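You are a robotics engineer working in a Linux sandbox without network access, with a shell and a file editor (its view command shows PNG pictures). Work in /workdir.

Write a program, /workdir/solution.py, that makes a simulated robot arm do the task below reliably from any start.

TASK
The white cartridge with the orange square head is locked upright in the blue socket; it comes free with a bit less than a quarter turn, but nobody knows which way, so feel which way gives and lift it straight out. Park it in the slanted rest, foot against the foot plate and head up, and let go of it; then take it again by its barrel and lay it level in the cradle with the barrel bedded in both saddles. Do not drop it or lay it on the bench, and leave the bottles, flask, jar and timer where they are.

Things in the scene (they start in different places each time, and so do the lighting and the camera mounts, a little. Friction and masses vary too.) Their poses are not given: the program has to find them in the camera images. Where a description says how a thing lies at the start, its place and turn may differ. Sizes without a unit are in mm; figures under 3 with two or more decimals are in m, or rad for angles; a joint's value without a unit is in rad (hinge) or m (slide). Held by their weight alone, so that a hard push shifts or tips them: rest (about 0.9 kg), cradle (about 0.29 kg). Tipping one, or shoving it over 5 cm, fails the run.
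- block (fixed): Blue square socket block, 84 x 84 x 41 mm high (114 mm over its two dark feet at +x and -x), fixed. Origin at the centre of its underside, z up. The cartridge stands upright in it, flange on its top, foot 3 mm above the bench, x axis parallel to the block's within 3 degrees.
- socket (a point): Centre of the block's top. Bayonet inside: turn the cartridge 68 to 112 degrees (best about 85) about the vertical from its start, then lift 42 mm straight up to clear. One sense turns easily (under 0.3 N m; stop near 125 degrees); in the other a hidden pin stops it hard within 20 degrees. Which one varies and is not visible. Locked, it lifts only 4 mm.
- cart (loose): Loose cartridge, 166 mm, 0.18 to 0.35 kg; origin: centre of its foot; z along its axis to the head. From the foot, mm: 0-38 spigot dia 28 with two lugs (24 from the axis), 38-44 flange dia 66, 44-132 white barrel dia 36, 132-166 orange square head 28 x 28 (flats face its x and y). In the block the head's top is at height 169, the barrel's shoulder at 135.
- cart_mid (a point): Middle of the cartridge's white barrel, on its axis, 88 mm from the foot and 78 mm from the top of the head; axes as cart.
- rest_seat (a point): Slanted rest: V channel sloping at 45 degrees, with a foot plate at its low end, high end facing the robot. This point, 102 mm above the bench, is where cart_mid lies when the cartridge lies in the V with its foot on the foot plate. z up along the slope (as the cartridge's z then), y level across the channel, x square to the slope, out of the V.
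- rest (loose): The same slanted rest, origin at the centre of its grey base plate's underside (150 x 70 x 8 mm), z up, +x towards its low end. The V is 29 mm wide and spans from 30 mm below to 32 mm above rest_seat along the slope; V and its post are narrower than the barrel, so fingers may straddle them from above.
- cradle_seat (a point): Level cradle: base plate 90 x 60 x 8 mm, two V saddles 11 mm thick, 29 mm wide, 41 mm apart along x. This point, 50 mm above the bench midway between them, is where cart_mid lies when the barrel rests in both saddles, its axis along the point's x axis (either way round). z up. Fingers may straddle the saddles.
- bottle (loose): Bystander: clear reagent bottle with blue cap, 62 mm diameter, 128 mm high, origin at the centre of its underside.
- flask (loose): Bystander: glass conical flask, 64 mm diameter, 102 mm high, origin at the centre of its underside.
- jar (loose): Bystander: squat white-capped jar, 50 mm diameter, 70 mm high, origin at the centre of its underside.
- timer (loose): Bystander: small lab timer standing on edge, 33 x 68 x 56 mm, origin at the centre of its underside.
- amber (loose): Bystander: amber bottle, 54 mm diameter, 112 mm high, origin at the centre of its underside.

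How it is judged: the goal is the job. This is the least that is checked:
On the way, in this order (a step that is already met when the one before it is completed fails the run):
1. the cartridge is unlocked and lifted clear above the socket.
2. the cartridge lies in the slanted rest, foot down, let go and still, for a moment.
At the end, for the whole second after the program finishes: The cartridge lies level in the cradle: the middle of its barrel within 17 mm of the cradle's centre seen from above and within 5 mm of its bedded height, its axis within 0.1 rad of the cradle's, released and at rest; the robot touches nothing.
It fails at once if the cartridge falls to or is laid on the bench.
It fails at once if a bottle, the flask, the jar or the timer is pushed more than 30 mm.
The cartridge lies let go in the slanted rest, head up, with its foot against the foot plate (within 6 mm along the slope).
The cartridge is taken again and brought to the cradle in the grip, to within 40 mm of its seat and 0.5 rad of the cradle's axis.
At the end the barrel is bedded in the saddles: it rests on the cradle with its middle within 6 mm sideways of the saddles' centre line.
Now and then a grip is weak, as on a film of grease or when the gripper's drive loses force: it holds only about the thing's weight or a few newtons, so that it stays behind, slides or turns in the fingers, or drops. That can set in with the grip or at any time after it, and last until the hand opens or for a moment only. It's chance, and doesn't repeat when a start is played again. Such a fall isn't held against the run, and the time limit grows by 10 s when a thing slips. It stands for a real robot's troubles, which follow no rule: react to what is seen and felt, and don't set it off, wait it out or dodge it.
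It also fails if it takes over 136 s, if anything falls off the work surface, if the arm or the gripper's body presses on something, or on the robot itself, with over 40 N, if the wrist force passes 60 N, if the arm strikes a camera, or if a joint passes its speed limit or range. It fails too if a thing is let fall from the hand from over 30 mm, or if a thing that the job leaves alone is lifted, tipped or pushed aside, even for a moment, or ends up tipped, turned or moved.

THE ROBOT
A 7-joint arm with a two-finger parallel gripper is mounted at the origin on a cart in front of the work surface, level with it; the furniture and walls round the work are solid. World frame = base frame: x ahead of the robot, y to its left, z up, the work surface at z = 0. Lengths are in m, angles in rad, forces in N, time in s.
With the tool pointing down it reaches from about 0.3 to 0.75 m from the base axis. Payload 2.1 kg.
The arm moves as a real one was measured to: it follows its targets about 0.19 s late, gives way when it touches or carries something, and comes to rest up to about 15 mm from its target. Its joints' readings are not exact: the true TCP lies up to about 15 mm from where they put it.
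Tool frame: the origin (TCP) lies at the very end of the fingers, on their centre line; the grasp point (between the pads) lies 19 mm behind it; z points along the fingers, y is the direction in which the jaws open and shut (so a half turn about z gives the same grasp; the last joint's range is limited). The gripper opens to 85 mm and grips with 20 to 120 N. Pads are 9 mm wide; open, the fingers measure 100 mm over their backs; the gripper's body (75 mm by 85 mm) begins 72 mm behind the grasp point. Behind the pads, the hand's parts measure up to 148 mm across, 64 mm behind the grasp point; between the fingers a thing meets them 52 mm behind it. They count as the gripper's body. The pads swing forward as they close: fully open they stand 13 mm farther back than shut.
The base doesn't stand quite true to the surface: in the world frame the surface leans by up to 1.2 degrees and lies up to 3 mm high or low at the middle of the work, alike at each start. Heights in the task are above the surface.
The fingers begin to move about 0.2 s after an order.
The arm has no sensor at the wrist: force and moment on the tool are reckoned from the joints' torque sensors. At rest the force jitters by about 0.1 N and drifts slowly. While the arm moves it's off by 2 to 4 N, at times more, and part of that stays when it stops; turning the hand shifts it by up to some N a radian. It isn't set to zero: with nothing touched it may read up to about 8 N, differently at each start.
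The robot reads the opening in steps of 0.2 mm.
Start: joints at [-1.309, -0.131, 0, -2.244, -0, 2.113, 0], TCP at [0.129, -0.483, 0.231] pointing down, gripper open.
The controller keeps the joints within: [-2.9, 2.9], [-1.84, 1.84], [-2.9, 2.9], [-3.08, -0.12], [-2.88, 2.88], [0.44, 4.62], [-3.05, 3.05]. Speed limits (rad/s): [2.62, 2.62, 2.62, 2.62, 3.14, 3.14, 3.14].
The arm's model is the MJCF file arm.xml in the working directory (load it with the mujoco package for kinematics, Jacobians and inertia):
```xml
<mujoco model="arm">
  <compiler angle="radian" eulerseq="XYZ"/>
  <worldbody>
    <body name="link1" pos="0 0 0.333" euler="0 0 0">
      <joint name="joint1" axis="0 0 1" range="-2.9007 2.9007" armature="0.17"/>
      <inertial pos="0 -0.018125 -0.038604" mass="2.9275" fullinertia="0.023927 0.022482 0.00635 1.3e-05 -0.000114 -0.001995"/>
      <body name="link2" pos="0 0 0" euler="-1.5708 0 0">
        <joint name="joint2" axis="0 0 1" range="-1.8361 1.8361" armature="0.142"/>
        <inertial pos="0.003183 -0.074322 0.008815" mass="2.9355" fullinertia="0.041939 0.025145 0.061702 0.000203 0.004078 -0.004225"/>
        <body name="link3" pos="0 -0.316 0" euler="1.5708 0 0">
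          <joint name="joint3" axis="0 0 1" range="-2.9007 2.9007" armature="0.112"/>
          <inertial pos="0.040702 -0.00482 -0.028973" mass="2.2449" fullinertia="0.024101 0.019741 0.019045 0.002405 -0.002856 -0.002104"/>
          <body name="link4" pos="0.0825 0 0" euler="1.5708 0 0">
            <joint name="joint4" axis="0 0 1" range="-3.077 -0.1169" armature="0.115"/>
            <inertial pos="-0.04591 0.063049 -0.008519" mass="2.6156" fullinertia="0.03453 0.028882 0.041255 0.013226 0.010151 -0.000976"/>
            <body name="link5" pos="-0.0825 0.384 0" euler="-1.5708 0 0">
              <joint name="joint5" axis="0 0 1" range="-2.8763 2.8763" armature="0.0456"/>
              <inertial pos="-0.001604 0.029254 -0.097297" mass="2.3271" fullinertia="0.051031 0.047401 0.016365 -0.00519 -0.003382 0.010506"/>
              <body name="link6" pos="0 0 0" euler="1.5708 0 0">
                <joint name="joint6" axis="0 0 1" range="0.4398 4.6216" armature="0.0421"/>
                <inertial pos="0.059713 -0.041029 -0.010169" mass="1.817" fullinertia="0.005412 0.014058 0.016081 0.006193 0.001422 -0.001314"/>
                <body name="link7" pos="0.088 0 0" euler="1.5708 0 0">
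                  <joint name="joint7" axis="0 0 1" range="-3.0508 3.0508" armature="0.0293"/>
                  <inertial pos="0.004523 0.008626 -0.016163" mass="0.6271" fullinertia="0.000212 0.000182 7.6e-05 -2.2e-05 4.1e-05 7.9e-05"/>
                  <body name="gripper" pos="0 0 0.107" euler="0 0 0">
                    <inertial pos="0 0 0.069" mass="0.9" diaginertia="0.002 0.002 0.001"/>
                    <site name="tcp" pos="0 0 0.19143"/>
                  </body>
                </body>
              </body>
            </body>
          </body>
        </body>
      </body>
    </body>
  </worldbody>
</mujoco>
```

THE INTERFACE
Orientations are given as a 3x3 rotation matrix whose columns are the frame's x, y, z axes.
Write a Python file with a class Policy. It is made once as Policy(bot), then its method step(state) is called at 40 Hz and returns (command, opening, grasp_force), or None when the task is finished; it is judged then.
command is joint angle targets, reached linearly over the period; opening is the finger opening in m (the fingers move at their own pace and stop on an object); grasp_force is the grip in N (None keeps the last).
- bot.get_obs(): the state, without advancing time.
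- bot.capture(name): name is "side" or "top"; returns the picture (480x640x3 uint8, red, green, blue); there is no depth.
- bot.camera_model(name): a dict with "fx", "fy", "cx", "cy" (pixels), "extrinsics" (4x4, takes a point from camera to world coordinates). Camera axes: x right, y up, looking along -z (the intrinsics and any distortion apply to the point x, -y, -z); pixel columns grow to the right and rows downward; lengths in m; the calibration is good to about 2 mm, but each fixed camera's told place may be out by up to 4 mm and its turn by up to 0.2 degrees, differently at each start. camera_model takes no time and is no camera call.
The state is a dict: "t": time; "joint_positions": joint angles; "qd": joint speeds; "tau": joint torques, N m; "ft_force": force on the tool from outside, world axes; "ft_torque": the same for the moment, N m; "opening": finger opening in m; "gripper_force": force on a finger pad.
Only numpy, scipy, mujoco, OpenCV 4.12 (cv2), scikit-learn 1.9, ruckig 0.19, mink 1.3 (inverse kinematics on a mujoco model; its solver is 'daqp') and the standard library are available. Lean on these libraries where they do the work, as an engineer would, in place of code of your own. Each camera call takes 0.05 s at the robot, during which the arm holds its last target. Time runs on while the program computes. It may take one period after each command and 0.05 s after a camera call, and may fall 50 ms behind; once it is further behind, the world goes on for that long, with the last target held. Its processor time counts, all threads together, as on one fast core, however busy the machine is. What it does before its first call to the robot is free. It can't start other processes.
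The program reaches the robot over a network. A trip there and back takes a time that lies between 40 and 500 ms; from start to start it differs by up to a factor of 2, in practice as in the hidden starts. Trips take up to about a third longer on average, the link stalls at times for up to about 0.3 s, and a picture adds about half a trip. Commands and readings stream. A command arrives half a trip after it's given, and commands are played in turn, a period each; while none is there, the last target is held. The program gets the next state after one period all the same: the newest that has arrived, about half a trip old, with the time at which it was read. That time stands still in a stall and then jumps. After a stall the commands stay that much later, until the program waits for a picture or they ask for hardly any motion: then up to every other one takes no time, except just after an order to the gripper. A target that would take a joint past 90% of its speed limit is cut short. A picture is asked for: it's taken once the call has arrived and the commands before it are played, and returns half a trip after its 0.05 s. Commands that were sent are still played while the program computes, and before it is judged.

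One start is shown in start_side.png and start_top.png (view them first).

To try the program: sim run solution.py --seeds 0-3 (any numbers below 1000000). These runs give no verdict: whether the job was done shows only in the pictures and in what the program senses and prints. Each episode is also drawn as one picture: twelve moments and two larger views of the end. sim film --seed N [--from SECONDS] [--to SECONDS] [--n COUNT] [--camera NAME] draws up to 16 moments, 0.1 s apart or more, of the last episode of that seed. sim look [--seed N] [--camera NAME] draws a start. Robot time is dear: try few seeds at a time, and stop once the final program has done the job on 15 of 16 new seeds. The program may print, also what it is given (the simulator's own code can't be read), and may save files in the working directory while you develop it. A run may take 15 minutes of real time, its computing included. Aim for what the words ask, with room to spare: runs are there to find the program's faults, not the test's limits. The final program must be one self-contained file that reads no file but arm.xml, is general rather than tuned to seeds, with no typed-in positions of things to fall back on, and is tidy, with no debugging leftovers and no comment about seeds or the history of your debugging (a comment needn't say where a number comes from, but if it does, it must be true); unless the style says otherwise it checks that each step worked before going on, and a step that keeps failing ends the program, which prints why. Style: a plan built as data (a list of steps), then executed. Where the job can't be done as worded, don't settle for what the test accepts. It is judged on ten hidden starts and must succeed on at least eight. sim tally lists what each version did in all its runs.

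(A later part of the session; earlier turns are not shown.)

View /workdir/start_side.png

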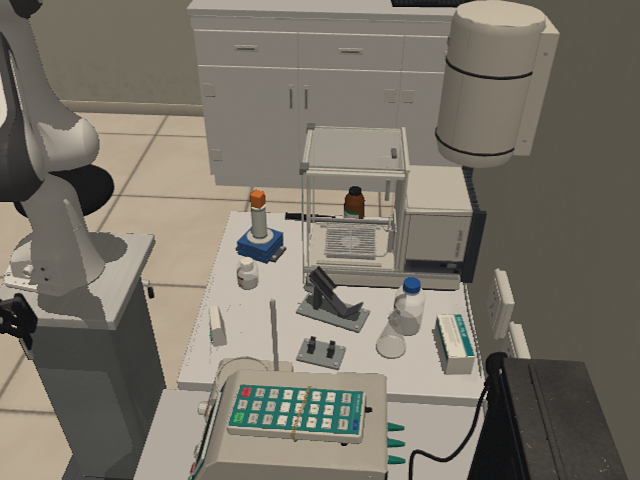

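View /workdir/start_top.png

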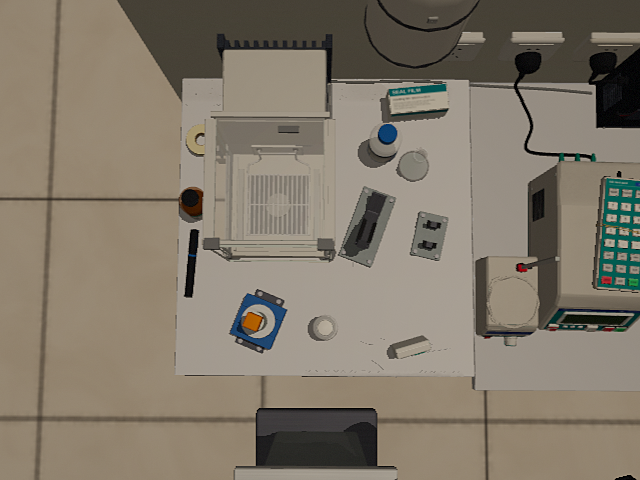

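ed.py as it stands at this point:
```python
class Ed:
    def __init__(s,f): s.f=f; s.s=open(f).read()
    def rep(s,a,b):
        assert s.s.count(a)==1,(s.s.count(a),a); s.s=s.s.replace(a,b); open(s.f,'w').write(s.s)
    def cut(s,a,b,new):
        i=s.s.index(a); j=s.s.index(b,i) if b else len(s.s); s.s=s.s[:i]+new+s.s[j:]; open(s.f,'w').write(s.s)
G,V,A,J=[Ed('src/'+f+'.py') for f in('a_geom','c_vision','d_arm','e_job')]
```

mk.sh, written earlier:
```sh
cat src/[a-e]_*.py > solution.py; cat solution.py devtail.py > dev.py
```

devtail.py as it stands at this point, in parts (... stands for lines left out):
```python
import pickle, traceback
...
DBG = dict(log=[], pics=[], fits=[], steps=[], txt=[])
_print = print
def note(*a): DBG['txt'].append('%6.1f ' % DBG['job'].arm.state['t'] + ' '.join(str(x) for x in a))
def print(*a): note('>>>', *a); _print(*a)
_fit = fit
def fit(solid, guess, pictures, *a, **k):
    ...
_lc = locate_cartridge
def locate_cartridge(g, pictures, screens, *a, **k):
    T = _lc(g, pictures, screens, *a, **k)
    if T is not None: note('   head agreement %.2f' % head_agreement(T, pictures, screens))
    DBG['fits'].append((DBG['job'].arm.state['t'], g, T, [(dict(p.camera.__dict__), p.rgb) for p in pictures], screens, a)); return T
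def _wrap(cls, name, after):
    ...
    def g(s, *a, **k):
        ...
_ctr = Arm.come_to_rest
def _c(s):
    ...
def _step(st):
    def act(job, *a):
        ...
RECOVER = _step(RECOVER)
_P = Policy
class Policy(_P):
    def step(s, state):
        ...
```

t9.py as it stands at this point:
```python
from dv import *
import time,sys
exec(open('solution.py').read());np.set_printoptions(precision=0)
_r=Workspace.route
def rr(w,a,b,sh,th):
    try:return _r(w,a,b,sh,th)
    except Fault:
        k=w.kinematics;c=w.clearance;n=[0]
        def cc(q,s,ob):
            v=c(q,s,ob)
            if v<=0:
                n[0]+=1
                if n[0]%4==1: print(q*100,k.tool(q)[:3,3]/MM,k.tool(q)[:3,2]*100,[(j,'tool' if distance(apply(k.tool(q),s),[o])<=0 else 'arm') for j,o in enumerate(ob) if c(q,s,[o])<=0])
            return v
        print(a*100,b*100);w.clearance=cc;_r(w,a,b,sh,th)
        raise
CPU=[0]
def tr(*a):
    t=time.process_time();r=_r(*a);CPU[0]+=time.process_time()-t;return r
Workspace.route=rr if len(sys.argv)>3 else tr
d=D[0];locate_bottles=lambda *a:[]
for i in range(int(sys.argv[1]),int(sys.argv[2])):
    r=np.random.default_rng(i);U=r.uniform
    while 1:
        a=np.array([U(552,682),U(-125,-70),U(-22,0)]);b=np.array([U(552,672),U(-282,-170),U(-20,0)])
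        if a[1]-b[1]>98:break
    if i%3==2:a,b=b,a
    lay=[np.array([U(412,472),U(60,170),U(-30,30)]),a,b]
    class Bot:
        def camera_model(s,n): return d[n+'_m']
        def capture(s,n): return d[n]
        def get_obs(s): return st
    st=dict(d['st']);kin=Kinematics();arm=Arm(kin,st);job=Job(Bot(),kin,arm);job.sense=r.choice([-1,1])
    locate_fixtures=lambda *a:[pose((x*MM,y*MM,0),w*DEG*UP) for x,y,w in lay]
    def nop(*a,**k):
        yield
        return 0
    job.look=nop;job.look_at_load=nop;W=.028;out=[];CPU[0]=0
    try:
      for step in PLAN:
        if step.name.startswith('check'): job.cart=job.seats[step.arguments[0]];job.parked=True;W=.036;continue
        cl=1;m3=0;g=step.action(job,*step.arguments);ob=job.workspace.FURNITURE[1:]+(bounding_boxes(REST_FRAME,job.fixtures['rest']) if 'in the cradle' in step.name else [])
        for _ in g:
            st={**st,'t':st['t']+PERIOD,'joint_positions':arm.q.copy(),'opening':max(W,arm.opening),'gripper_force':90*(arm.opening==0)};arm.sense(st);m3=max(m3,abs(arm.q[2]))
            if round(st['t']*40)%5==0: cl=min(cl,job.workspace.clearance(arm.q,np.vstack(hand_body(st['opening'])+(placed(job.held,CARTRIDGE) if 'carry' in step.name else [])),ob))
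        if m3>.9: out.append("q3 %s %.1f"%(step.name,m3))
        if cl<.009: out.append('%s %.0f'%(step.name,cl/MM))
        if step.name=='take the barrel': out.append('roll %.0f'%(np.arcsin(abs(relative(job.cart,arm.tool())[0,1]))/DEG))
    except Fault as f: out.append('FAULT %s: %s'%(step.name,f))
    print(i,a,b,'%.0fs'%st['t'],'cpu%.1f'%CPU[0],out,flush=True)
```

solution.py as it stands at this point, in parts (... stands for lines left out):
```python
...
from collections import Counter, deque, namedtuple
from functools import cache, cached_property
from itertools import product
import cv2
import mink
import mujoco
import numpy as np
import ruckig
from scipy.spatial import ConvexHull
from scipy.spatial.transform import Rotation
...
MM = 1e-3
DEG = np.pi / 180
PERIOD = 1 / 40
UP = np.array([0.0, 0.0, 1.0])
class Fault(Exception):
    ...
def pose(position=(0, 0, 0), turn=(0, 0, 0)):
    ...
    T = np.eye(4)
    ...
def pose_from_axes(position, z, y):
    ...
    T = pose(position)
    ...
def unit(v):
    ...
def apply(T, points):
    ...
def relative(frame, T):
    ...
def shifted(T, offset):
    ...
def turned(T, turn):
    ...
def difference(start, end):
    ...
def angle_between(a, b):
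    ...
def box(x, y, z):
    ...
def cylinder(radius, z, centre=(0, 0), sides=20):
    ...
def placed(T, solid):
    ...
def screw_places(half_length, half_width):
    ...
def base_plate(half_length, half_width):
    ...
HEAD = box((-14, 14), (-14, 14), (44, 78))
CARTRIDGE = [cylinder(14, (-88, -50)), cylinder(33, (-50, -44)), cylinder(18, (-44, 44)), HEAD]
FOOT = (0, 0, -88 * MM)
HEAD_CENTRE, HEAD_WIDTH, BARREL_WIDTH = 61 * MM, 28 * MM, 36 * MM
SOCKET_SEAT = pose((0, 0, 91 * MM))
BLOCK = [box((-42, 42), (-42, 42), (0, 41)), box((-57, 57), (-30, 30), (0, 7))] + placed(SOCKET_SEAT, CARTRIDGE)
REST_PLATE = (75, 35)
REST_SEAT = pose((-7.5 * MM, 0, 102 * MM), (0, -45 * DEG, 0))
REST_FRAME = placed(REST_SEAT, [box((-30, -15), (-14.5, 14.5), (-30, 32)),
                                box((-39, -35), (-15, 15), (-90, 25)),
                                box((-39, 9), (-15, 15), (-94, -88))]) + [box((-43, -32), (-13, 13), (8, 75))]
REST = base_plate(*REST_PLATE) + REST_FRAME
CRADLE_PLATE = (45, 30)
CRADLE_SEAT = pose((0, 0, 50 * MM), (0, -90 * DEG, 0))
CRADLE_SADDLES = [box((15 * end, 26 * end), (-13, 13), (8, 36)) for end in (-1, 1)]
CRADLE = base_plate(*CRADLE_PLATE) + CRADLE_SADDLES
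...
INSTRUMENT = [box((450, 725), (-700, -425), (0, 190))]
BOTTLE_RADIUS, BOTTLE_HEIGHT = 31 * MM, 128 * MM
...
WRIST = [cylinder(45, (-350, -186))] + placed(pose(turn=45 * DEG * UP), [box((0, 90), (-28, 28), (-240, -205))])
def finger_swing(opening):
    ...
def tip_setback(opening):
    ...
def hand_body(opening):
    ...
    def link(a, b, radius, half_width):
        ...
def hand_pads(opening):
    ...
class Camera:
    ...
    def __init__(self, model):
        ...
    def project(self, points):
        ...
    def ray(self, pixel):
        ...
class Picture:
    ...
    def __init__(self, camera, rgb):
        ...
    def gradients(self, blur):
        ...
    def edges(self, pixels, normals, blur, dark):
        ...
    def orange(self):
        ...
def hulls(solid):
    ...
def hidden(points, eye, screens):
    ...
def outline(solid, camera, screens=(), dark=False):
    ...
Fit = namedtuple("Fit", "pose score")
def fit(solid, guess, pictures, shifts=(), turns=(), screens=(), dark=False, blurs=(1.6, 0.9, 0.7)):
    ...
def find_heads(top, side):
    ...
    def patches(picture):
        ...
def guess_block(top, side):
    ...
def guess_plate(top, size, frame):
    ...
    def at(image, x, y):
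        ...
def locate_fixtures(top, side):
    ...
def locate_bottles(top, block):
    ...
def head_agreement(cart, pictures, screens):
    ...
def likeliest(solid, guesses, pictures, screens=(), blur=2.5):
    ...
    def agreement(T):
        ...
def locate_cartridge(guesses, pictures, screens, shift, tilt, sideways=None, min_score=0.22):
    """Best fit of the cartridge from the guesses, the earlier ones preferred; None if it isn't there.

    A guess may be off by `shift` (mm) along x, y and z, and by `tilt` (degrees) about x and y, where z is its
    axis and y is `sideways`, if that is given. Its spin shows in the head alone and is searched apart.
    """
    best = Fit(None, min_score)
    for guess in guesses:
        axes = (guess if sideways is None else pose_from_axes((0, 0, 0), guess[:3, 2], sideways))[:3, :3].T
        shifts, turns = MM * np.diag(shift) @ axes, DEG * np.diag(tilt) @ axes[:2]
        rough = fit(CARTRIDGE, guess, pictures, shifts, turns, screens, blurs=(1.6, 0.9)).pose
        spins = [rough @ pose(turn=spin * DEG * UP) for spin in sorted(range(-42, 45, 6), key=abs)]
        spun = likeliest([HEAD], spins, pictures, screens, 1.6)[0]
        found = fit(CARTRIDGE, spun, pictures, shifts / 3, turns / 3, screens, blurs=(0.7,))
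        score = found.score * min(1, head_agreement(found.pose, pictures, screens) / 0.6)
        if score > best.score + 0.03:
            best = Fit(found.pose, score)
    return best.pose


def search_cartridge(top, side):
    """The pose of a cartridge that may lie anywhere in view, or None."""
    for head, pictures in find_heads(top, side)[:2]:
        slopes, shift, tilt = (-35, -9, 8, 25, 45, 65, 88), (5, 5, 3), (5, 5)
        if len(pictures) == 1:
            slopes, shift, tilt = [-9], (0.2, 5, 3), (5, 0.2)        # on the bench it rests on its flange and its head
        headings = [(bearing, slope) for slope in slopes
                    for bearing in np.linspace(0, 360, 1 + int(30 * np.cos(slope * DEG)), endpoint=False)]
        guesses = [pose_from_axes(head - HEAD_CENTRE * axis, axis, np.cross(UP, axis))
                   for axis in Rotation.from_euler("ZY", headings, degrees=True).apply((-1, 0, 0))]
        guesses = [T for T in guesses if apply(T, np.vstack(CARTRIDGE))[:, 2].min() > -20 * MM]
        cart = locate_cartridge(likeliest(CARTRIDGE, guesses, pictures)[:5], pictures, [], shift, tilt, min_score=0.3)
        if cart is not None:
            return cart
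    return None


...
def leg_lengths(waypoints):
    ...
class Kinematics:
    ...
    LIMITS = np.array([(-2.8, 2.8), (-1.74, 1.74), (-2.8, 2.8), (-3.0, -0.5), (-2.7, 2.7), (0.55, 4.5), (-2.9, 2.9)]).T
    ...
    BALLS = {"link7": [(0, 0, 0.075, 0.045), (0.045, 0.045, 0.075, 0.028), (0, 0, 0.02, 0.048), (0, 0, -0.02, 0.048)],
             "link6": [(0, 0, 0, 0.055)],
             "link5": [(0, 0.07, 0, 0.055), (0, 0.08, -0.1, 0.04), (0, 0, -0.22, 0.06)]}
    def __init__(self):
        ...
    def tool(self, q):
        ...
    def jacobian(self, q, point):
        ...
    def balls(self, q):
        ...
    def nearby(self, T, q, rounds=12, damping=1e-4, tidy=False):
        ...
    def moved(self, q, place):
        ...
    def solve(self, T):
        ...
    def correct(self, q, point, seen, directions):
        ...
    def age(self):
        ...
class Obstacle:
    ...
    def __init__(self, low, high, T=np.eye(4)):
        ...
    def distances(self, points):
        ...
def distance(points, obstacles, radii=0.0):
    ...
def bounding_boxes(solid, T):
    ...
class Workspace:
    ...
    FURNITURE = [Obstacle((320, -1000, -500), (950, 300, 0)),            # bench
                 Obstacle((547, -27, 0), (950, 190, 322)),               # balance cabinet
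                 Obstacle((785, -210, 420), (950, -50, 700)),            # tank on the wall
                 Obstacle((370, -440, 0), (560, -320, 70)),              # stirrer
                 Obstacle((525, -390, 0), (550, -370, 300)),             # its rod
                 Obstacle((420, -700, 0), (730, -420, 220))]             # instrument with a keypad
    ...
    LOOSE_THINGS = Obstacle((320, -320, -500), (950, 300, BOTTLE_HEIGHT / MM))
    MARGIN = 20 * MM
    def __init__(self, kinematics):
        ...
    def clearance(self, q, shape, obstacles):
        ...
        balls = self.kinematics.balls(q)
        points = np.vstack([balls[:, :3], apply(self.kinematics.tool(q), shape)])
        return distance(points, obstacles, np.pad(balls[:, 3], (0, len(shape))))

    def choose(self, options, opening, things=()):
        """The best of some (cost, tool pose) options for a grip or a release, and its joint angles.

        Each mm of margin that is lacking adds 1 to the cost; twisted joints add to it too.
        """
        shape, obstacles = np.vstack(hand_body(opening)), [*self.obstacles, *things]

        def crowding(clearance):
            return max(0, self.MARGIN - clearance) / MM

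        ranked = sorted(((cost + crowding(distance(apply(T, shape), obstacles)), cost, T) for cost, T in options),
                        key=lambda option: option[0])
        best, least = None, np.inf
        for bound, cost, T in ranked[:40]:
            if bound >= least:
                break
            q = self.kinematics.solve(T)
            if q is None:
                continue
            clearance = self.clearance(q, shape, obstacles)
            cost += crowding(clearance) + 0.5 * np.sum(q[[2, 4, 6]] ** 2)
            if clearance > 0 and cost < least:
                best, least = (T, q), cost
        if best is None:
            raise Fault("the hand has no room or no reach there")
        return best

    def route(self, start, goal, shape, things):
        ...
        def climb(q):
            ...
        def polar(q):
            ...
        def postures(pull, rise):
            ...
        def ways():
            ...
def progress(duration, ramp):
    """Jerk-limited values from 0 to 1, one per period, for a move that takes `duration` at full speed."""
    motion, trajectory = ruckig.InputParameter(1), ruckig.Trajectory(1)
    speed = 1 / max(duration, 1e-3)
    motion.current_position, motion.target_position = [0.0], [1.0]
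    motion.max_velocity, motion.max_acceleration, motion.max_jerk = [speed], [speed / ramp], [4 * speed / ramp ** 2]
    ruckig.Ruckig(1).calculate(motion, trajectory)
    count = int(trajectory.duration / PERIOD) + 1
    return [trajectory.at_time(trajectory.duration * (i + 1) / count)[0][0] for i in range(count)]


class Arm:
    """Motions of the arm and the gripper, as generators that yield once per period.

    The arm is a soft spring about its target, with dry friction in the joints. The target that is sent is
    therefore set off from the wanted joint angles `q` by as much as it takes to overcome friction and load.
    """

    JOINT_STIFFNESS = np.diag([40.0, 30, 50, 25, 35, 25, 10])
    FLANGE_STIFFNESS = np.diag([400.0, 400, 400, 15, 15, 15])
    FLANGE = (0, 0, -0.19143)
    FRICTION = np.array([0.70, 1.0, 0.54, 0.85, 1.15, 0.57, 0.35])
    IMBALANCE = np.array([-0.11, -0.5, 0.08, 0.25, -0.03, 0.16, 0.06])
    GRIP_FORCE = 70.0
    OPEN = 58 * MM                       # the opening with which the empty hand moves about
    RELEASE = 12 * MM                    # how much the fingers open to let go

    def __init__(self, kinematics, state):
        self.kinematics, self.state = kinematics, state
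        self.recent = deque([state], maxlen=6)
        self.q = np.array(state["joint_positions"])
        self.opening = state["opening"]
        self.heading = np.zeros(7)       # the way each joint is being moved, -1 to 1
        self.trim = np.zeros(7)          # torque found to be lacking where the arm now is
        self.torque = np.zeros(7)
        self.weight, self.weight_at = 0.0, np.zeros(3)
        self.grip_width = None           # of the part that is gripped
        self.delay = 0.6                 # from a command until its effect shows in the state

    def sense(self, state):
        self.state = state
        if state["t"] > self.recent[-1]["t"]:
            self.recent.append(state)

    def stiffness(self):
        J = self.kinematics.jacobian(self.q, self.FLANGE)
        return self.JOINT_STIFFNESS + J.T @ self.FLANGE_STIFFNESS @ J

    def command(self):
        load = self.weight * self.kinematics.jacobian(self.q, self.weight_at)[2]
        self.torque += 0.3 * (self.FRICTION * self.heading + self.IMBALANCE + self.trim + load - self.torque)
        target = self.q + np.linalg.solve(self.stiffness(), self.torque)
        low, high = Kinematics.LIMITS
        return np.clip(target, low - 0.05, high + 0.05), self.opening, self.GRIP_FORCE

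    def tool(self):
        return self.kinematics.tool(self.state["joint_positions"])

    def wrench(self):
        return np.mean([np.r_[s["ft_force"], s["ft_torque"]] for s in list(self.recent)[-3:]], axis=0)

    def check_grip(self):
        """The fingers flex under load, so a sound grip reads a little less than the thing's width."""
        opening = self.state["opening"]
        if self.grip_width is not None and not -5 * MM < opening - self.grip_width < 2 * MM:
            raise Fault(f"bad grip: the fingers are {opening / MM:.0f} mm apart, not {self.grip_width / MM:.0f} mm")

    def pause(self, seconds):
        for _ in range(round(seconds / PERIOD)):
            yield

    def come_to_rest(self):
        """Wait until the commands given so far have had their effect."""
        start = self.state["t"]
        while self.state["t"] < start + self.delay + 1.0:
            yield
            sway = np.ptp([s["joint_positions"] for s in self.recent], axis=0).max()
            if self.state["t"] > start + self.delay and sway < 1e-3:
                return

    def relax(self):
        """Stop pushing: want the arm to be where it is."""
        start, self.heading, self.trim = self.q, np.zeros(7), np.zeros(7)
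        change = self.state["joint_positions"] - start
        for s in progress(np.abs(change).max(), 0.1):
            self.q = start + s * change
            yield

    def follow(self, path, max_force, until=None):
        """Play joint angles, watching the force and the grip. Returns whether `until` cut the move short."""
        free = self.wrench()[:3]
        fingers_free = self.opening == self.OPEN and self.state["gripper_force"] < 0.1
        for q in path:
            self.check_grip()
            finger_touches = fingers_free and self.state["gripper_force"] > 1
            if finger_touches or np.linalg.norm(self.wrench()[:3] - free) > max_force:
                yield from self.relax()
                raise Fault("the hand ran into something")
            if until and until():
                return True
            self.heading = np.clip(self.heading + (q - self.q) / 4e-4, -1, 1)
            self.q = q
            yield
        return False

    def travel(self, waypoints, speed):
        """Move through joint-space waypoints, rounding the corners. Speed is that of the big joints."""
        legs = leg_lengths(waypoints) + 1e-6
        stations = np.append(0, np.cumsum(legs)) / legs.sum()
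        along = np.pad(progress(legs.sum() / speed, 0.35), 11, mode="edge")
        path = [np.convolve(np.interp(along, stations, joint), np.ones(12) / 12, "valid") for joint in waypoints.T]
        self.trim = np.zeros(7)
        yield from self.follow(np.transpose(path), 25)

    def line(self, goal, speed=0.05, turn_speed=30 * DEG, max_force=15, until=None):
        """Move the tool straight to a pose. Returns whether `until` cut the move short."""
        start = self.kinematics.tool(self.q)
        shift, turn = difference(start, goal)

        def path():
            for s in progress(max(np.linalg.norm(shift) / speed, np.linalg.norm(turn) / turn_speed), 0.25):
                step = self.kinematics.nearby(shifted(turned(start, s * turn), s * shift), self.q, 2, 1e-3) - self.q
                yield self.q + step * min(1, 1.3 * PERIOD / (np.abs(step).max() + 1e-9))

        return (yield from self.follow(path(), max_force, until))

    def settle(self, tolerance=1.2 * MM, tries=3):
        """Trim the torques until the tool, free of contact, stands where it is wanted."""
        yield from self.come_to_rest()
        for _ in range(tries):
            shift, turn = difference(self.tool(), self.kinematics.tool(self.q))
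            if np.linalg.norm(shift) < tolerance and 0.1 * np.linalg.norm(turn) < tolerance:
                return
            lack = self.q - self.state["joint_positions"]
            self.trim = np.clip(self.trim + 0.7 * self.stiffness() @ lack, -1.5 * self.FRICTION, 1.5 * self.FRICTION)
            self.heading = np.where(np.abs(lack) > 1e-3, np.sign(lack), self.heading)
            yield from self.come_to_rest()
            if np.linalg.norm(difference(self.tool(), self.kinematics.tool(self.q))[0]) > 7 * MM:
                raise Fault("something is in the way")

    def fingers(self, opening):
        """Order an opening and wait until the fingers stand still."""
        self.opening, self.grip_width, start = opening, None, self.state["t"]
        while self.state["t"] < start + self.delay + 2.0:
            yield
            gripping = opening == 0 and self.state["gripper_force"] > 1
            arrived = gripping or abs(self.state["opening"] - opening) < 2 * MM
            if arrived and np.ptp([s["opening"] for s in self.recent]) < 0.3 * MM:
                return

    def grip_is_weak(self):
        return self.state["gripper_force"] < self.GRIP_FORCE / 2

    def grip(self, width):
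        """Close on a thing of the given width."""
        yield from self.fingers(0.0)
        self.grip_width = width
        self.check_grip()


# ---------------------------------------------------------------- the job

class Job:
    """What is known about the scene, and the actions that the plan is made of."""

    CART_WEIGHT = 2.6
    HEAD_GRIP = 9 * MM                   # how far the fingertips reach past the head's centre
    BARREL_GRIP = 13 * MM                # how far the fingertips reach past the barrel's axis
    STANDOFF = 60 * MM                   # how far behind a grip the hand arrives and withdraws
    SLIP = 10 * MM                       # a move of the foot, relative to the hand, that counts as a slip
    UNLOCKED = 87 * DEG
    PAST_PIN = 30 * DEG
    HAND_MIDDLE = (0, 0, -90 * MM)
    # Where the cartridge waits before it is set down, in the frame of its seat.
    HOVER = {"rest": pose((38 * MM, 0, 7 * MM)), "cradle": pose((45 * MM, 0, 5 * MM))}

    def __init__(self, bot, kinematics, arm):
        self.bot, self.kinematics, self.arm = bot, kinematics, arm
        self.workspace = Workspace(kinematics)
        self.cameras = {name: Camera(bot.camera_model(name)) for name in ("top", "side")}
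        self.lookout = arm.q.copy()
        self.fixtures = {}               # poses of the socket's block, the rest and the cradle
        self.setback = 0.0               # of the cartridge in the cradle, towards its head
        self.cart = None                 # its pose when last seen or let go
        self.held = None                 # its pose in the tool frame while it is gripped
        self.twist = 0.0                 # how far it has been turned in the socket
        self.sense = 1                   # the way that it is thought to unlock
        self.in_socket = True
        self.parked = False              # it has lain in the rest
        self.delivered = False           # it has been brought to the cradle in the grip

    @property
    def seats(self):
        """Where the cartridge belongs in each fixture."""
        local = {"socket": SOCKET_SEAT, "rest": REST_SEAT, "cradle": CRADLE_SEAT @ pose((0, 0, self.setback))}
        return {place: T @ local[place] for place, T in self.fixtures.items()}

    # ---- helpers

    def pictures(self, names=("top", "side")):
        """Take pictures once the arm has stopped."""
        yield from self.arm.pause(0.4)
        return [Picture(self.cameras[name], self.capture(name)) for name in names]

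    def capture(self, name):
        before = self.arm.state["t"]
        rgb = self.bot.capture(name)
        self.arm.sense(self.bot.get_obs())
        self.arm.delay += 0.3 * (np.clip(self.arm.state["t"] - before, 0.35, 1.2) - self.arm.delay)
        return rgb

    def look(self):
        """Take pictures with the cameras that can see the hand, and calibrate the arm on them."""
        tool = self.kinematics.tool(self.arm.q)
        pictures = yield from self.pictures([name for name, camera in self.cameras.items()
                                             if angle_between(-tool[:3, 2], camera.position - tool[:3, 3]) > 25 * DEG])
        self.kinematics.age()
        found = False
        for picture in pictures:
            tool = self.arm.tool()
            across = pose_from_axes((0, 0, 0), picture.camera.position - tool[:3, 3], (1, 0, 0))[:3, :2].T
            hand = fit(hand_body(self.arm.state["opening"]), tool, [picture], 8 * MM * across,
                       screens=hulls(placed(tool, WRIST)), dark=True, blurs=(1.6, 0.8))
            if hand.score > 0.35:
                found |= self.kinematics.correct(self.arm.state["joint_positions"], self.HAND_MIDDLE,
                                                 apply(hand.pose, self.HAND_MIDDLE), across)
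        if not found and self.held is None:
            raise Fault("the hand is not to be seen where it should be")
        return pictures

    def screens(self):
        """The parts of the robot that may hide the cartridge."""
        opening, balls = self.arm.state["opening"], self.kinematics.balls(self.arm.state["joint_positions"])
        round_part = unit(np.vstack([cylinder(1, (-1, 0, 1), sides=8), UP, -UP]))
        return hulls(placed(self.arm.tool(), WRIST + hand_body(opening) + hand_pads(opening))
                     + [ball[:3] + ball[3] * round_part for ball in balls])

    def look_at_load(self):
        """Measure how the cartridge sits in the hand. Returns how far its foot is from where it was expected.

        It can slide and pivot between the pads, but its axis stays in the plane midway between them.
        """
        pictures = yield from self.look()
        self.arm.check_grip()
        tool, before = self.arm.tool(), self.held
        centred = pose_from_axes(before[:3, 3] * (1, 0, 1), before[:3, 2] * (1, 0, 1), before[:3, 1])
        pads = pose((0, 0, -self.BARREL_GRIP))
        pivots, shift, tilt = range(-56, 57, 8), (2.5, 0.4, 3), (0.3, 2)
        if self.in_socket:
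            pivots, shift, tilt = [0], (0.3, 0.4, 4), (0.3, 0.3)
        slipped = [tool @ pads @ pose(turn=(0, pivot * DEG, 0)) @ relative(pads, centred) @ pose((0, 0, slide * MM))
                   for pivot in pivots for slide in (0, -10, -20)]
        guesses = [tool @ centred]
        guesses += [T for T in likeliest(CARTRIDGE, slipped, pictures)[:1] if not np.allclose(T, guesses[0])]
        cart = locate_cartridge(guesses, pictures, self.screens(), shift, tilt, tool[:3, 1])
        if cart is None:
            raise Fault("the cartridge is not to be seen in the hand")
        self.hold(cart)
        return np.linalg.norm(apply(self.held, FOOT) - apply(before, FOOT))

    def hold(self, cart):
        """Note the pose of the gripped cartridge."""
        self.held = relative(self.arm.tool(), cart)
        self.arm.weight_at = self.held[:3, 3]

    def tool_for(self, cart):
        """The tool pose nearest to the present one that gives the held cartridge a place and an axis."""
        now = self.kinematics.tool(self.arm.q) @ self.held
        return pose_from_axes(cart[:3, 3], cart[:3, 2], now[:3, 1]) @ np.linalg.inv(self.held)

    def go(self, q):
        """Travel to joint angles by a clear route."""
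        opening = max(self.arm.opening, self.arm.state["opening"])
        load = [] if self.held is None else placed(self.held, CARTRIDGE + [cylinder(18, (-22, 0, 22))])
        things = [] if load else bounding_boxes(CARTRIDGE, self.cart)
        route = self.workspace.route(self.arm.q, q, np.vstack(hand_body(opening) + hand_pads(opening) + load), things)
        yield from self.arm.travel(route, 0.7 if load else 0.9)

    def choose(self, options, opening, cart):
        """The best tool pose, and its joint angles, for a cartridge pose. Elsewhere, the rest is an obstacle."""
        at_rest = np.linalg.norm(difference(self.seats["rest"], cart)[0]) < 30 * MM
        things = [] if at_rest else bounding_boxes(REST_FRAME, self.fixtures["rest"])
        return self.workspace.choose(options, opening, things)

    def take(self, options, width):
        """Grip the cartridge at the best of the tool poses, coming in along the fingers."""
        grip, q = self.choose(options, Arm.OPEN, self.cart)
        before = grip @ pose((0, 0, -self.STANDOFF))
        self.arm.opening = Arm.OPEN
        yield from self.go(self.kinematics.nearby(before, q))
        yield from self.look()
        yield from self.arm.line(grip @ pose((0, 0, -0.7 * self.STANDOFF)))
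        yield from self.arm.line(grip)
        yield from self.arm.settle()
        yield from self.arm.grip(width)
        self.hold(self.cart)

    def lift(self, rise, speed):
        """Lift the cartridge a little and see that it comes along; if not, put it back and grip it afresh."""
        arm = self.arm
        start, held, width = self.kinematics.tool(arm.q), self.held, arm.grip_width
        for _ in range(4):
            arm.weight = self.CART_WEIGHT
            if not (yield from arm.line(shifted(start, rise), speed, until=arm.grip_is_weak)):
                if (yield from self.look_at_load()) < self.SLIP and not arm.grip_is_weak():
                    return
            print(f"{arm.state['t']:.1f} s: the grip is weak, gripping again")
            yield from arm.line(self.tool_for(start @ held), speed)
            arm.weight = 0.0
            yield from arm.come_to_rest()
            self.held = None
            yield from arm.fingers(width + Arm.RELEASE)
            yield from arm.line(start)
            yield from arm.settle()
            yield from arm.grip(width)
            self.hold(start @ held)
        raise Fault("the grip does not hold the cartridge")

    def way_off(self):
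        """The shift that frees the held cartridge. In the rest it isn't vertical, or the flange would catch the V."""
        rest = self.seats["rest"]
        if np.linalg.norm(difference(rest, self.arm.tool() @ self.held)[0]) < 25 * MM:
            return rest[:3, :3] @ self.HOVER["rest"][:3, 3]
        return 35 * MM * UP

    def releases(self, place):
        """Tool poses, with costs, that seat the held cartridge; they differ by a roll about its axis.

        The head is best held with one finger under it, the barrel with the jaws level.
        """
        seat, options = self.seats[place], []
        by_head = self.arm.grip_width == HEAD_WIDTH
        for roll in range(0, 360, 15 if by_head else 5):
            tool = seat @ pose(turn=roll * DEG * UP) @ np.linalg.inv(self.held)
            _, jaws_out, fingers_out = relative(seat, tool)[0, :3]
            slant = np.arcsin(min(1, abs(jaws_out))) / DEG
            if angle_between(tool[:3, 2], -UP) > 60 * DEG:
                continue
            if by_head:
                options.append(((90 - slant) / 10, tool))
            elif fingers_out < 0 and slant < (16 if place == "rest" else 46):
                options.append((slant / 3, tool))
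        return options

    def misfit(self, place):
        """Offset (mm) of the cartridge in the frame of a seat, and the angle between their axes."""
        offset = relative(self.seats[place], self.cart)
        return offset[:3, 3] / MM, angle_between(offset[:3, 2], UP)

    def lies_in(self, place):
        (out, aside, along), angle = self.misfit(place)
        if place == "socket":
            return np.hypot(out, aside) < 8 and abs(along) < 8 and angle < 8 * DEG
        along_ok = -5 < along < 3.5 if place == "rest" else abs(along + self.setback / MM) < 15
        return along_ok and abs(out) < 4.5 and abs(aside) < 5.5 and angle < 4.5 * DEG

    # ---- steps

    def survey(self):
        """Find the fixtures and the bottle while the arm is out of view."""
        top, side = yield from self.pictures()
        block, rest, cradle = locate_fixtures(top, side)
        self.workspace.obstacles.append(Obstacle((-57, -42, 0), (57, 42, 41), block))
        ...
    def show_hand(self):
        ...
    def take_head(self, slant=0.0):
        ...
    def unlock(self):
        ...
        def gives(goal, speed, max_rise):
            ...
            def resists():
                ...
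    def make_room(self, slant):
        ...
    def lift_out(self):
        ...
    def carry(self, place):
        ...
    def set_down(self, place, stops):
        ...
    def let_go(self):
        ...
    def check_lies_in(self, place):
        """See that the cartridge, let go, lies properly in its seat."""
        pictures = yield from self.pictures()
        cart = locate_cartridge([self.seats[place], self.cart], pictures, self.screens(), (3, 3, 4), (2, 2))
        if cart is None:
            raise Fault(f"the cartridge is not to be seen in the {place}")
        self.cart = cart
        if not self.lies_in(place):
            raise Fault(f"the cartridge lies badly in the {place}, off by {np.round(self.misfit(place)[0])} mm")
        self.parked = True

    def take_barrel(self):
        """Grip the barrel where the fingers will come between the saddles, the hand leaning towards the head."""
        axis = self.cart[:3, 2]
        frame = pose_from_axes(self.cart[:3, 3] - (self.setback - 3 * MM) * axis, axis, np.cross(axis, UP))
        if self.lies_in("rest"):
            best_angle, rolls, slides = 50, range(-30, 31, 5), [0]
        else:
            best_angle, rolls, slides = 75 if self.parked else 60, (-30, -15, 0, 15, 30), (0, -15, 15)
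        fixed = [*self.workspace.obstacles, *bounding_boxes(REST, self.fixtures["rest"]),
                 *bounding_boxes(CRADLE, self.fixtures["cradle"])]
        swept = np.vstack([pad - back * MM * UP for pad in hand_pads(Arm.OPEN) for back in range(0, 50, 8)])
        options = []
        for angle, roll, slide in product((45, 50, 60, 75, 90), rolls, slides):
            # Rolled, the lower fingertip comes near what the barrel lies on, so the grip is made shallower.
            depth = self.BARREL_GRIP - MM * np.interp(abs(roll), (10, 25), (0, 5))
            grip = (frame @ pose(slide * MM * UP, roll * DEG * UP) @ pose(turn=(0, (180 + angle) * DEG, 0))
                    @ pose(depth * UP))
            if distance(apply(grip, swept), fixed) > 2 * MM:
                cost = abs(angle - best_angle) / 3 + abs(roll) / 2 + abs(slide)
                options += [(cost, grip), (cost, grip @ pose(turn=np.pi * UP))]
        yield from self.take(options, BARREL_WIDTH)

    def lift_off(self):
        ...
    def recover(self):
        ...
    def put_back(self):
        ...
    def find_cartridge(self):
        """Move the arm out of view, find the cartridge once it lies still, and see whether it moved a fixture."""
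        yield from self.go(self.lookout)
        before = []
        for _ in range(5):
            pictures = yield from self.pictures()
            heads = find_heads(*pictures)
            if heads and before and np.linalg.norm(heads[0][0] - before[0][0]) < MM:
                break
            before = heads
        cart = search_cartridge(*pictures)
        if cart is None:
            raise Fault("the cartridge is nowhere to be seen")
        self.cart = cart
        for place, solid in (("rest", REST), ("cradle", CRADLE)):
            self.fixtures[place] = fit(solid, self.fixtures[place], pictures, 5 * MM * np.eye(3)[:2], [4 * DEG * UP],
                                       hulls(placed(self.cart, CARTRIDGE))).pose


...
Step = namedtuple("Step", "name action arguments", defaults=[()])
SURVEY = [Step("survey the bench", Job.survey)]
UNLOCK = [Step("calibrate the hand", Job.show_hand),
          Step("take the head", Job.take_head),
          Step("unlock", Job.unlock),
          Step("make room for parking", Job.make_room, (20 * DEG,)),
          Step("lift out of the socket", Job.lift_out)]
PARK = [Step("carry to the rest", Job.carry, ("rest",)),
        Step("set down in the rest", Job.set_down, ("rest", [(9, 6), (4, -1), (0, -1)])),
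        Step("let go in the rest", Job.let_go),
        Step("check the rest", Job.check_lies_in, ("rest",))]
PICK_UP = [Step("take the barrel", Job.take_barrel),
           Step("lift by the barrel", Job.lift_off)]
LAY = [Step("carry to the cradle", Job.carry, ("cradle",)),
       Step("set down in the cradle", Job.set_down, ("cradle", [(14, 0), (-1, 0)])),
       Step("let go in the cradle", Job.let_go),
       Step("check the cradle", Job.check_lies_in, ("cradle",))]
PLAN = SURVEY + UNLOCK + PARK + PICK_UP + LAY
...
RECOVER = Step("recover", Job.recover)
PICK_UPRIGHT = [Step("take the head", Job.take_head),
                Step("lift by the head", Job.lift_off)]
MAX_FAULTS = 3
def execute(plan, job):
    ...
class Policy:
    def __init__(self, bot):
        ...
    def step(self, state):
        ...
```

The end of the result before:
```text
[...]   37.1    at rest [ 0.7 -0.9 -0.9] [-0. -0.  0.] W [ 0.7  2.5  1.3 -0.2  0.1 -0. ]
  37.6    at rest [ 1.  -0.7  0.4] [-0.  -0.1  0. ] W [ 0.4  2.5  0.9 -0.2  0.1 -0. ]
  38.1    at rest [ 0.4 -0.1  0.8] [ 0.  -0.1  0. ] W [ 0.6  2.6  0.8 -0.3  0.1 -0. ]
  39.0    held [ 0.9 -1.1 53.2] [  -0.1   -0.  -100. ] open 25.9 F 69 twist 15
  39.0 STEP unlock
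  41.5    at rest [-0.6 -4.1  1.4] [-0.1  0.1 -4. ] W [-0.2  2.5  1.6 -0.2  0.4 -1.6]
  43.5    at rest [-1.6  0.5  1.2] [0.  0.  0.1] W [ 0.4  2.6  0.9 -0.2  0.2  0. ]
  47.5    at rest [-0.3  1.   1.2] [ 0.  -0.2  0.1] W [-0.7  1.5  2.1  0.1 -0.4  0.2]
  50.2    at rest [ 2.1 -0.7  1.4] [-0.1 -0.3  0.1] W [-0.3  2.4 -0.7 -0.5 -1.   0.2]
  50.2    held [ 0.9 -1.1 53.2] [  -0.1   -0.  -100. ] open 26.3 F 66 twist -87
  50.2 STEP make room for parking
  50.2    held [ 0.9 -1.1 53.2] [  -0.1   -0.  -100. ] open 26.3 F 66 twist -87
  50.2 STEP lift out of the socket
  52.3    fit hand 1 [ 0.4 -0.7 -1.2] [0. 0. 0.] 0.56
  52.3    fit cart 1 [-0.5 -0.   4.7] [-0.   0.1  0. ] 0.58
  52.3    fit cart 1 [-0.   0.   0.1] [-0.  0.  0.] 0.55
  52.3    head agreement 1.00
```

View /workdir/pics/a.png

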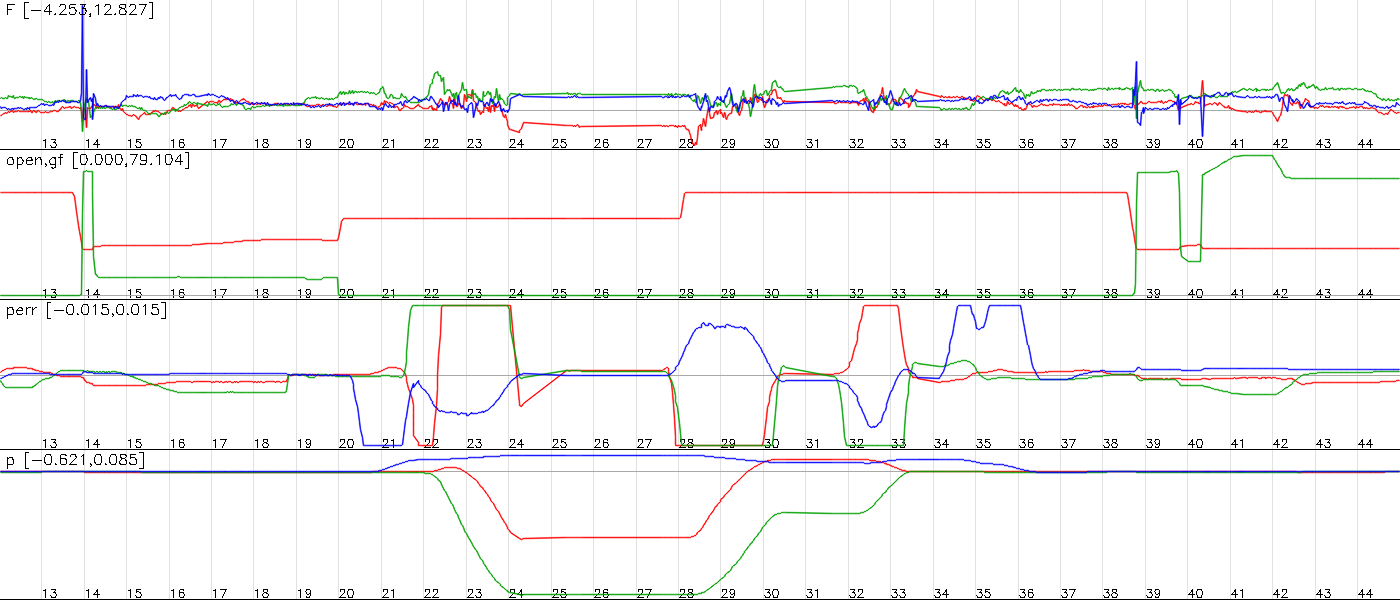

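```bash
cd /workdir; export OMP_NUM_THREADS=1; python - <<'E'
from ed import *
V.rep('''            best = Fit(found.pose, score)
    return best.pose
''','''            best = Fit(found.pose, score)
    return None if best.pose is None else best
''')
V.rep('''"""The pose of a cartridge that may lie anywhere in view, or None."""''','''"""The fit of a cartridge that may lie anywhere in view, or None."""''')
V.rep('''        cart = locate_cartridge(likeliest(CARTRIDGE, guesses, pictures)[:5], pictures, [], shift, tilt, min_score=0.3)
        if cart is not None:
            return cart
''','''        found = locate_cartridge(likeliest(CARTRIDGE, guesses, pictures)[:5], pictures, [], shift, tilt, min_score=0.3)
        if found is not None:
            return found
''')
J.rep('''        cart = locate_cartridge(guesses, pictures, self.screens(), shift, tilt, tool[:3, 1])
        if cart is None:''','''        found = locate_cartridge(guesses, pictures, self.screens(), shift, tilt, tool[:3, 1])
        if found is None:''')
J.rep("        self.hold(cart)\n        return","        self.hold(found.pose)\n        return")
J.rep('''        cart = locate_cartridge([self.seats[place], self.cart], pictures, self.screens(), (3, 3, 4), (2, 2))
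        if cart is None:
            raise Fault(f"the cartridge is not to be seen in the {place}")
        self.cart = cart
''','''        found = locate_cartridge([self.seats[place], self.cart], pictures, self.screens(), (3, 3, 4), (2, 2))
        if found is None:
            raise Fault(f"the cartridge is not to be seen in the {place}")
        self.note_cartridge(found, pictures)
''')
J.rep('''        cart = search_cartridge(*pictures)
        if cart is None:
            raise Fault("the cartridge is nowhere to be seen")
        self.cart = cart
''','''        found = search_cartridge(*pictures)
        if found is None:
            raise Fault("the cartridge is nowhere to be seen")
''')
J.rep('''hulls(placed(self.cart, CARTRIDGE))).pose
''','''hulls(placed(found.pose, CARTRIDGE))).pose
        self.note_cartridge(found, pictures)
''')
J.rep('''    # ---- steps
''','''    def note_cartridge(self, found, pictures):
        """Note where the loose cartridge was found.

        A fixture's own edges can pull the fit off the seat, so a bedded pose that fits about as well is preferred.
        """
        self.cart = found.pose
        for place in ("rest", "cradle"):
            if np.linalg.norm(self.misfit(place)[0]) < 15 and not self.lies_in(place):
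                bedded = locate_cartridge([self.seats[place]], pictures, self.screens(), (0.6, 0.6, 4), (0.4, 0.4))
                if bedded is not None and bedded.score > found.score - 0.04:
                    self.cart = bedded.pose

    # ---- steps
''')
J.cut('''    def lift(self, rise, speed):''','''    def way_off''','''    def lift(self, rise, speed):
        """Lift the cartridge a little and see that it comes along, alone; if not, put it back and grip it afresh."""
        arm = self.arm
        start, width = self.kinematics.tool(arm.q), arm.grip_width
        cart, loads = start @ self.held, []

        def in_trouble():
            loads.append(0 if self.in_socket else arm.load())
            return arm.grip_is_weak() or loads[-1] > self.OVERLOAD

        # A pose that is found a little off again and again was misjudged, and is no slip.
        for tolerance in self.SLIP * np.array([1, 1.6, 1.6, 1.6]):
            arm.weight = self.CART_WEIGHT
            if not (yield from arm.line(shifted(start, rise), speed, max_force=25, until=in_trouble)):
                slip = yield from self.look_at_load()
                if not in_trouble() and slip < tolerance:
                    return
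            if loads[-1] > self.OVERLOAD:
                print(f"{arm.state['t']:.1f} s: the fingers have caught the fixture too, gripping less deep")
                start = start @ pose((0, 0, -3 * MM))
            else:
                print(f"{arm.state['t']:.1f} s: the grip is weak, gripping again")
            yield from arm.line(self.tool_for(cart), speed, max_force=25)
            arm.weight = 0.0
            yield from arm.come_to_rest()
            self.held = None
            yield from arm.fingers(width + Arm.RELEASE)
            yield from arm.line(start)
            yield from arm.settle()
            yield from arm.grip(width)
            self.hold(cart)
        raise Fault("the grip does not hold the cartridge")

''')
J.rep('''    CART_WEIGHT = 2.6
''','''    CART_WEIGHT = 2.6
    OVERLOAD = 8.0                       # a load that the cartridge and the force's error together can't explain
''')
J.rep("50, range(-30, 31, 5), [0]","50, range(-20, 21, 5), [0]")
J.rep("(-30, -15, 0, 15, 30), (0, -15, 15)","range(-20, 21, 10), (0, -15, 15)")
J.rep('''            # Rolled, the lower fingertip comes near what the barrel lies on, so the grip is made shallower.
            depth = self.BARREL_GRIP - MM * np.interp(abs(roll), (10, 25), (0, 5))''','''            # Rolled, the lower fingertip would pinch the edge of the V, so the grip is made shallower.
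            depth = self.BARREL_GRIP - MM * np.interp(abs(roll), (5, 20), (0, 8))''')
J.rep("abs(roll) / 2 + abs(slide)","(roll / 5) ** 2 + abs(slide)")
A.rep('''        Each mm of margin that is lacking adds 1 to the cost; twisted joints add to it too.''','''        Each mm of margin that is lacking adds 1 to the cost, the last ones more; twisted joints add to it too.''')
A.rep("return max(0, self.MARGIN - clearance) / MM","return (max(0, self.MARGIN - clearance) + 3 * max(0, 8 * MM - clearance)) / MM")
A.rep("OPEN = 58 * MM","OPEN = 52 * MM")
A.rep('''        self.grip_width = None           # of''','''        self.unloaded = 0.0              # the upward force read just before the last grip
        self.grip_width = None           # of''')
A.rep('''        """Close on a thing of the given width."""
''','''        """Close on a thing of the given width."""
        self.unloaded = self.wrench()[2]
''')
A.rep('''    def grip_is_weak(self):''','''    def load(self):
        """The weight that hangs in the grip."""
        return self.unloaded - self.wrench()[2]

    def grip_is_weak(self):''')
s=open('devtail.py').read().replace("T = _lc(g, pictures, screens, *a, **k)","f = _lc(g, pictures, screens, *a, **k); T = None if f is None else f.pose").replace("screens, a)); return T","screens, a)); return f");open('devtail.py','w').write(s)
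E
sh mk.sh; sed -i "s|if m3>.9|if m3>1.9|; s|out.append('roll %.0f'%(np.arcsin(abs(relative(job.cart,arm.tool())\[0,1\]))/DEG))|out.append('roll %.0f a%.0f'%(np.arcsin(abs(relative(job.cart,arm.tool())[0,1]))/DEG,angle_between(job.cart[:3,2],-arm.tool()[:3,2])/DEG))|" t9.py
for k in 0 1 2 3; do python t9.py $((k*24)) $((k*24+24)) > o9$k & done; wait; cat o9? | grep -vE "\['roll [05] a50'\]"
```

```text
0 [631. -85. -10.] [ 664. -191.  -20.] 42s cpu0.7 ['roll 15 a60']
1 [619. -73. -19.] [ 666. -247.  -12.] 48s cpu0.8 ['take the barrel -13', 'roll 15 a75', 'lift by the barrel -4', 'carry to the cradle -7']
4 [675. -97.  -1.] [ 562. -214.  -12.] 43s cpu0.8 ['roll 10 a50']
7 [633. -76.  -5.] [ 579. -248.   -3.] 44s cpu1.0 ['roll 20 a60']
9 [664. -74. -21.] [ 604. -228.  -19.] 48s cpu0.8 ['roll 15 a60']
12 [585. -73. -18.] [ 574. -243.  -15.] 42s cpu0.8 ['roll 15 a75']
13 [664. -78.  -4.] [ 583. -273.   -1.] 55s cpu3.0 ['q3 carry to the rest 2.3', 'take the barrel -4', 'roll 15 a60', 'lift by the barrel -13', 'carry to the cradle -13']
15 [642. -80. -14.] [ 557. -218.  -17.] 48s cpu0.8 ['roll 15 a60']
16 [ 626. -101.  -20.] [ 594. -212.  -20.] 42s cpu0.9 ['roll 10 a50']
18 [636. -93. -12.] [ 567. -247.   -5.] 43s cpu0.7 ['roll 10 a60']
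19 [607. -74. -16.] [ 559. -247.   -6.] 48s cpu0.8 ['take the barrel -8', 'roll 15 a75', 'lift by the barrel 1', 'carry to the cradle -1']
21 [654. -92.  -6.] [ 563. -211.   -0.] 42s cpu0.8 ['roll 15 a50']
24 [ 595. -103.   -9.] [ 613. -219.   -9.] 42s cpu0.9 ['roll 10 a50']
25 [ 573. -125.  -17.] [ 596. -282.  -16.] 42s cpu0.8 ['roll 0 a50', 'let go in the cradle 9']
28 [663. -76.  -5.] [ 556. -276.  -13.] 58s cpu3.2 ['q3 carry to the rest 2.3', 'take the barrel 7', 'roll 20 a60', 'lift by the barrel -3', 'carry to the cradle -3']
33 [610. -94.  -2.] [ 583. -216.  -13.] 41s cpu0.7 ['roll 15 a50']
34 [553. -77. -17.] [ 630. -228.   -4.] 43s cpu1.1 ['roll 15 a75']
36 [ 575. -103.   -2.] [ 600. -206.  -10.] 43s cpu0.6 ['roll 10 a50']
37 [644. -89. -20.] [ 636. -246.  -11.] 48s cpu0.7 ['make room for parking 9', 'roll 10 a60']
39 [617. -95. -19.] [ 589. -217.   -4.] 42s cpu0.7 ['roll 10 a50']
40 [647. -87.  -1.] [ 559. -205.   -2.] 42s cpu0.7 ['roll 15 a50']
41 [ 651. -187.  -13.] [676. -83. -19.] 42s cpu0.6 ['roll 0 a50', 'carry to the cradle 8']
42 [ 653. -101.   -3.] [ 636. -271.   -0.] 43s cpu0.6 ['roll 10 a50']
44 [ 668. -264.   -3.] [ 568. -111.  -13.] 49s cpu3.0 ['q3 carry to the rest 2.1', 'roll 0 a50']
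45 [627. -96.  -5.] [ 649. -225.   -4.] 41s cpu0.7 ['roll 10 a60']
46 [634. -82. -11.] [ 642. -183.  -10.] 48s cpu0.7 ['roll 15 a60']
48 [602. -92. -11.] [ 635. -209.   -3.] 43s cpu0.9 ['roll 15 a50']
49 [599. -92. -13.] [ 627. -209.  -20.] 41s cpu0.8 ['roll 10 a60']
51 [572. -84. -13.] [ 671. -258.  -12.] 41s cpu0.7 ['roll 15 a60']
52 [632. -93. -11.] [ 553. -220.   -1.] 45s cpu0.7 ['roll 10 a60']
54 [581. -96. -20.] [ 621. -272.  -11.] 42s cpu0.6 ['roll 10 a50']
55 [660. -77. -17.] [ 580. -227.   -5.] 50s cpu0.9 ['roll 15 a60']
57 [641. -99.  -3.] [ 593. -238.  -17.] 43s cpu0.9 ['roll 10 a50']
58 [592. -77. -17.] [ 577. -187.  -17.] 43s cpu0.8 ['take the barrel 8', 'roll 15 a75']
59 [ 597. -261.  -17.] [628. -80. -19.] 43s cpu0.7 ['roll 0 a50', 'carry to the cradle 4']
60 [678. -70. -13.] [ 590. -206.  -20.] 48s cpu0.8 ['roll 20 a60', 'lift by the barrel -3', 'carry to the cradle -3']
61 [601. -83.  -7.] [ 637. -233.   -0.] 44s cpu1.0 ['unlock 9', 'lift out of the socket 9', 'roll 15 a60']
63 [625. -70. -18.] [ 613. -260.  -17.] 48s cpu0.9 ['take the barrel -22', 'roll 15 a75', 'lift by the barrel -10', 'carry to the cradle -16']
64 [680. -91. -19.] [ 556. -235.   -9.] 48s cpu0.7 ['roll 15 a50']
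66 [672. -87. -20.] [ 627. -229.   -3.] 48s cpu0.7 ['take the barrel 3', 'roll 10 a60', 'lift by the barrel -6', 'carry to the cradle -6']
69 [627. -96.  -3.] [ 640. -229.   -4.] 42s cpu1.0 ['roll 10 a50']
70 [601. -85. -15.] [ 668. -199.  -11.] 41s cpu0.7 ['roll 15 a60']
72 [560. -99. -11.] [ 668. -238.  -16.] 40s cpu0.7 ['roll 10 a50']
75 [672. -73.  -3.] [ 554. -236.   -4.] 57s cpu3.6 ['q3 carry to the rest 2.3', 'take the barrel -7', 'roll 20 a60', 'lift by the barrel -17', 'carry to the cradle -17']
76 [657. -71.  -7.] [ 639. -273.  -14.] 49s cpu1.0 ['roll 20 a60', 'lift by the barrel 6', 'carry to the cradle 6']
78 [606. -75. -11.] [ 652. -240.   -9.] 42s cpu0.7 ['take the barrel -5', 'roll 20 a75', 'lift by the barrel 2', 'carry to the cradle -2']
80 [ 571. -188.  -14.] [635. -82.  -6.] 42s cpu0.7 ['roll 0 a50', 'carry to the cradle 9', 'set down in the cradle 4', 'let go in the cradle -4']
82 [682. -78. -17.] [ 670. -236.   -1.] 48s cpu0.8 ['take the barrel 1', 'roll 15 a60', 'lift by the barrel -10', 'carry to the cradle -11']
84 [647. -75.  -6.] [ 658. -257.   -5.] 56s cpu4.0 ['q3 carry to the rest 2.3', 'roll 20 a60']
85 [582. -89. -18.] [ 615. -266.  -10.] 42s cpu1.0 ['roll 10 a60']
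87 [626. -82. -18.] [ 610. -234.  -16.] 47s cpu0.7 ['roll 15 a60']
88 [579. -86.  -7.] [ 635. -208.  -18.] 41s cpu0.7 ['roll 15 a60']
90 [600. -87. -11.] [ 602. -204.  -17.] 41s cpu0.7 ['roll 15 a60']
91 [589. -75.  -4.] [ 587. -188.   -2.] 44s cpu1.2 ['roll 20 a60']
93 [680. -95. -12.] [ 604. -208.  -19.] 48s cpu0.8 ['make room for parking 8', 'roll 10 a50']
94 [583. -82.  -6.] [ 557. -245.  -15.] 44s cpu0.9 ['roll 15 a60']
95 [ 598. -236.  -10.] [622. -75. -17.] 43s cpu0.6 ['roll 0 a50', 'carry to the cradle 5']
```

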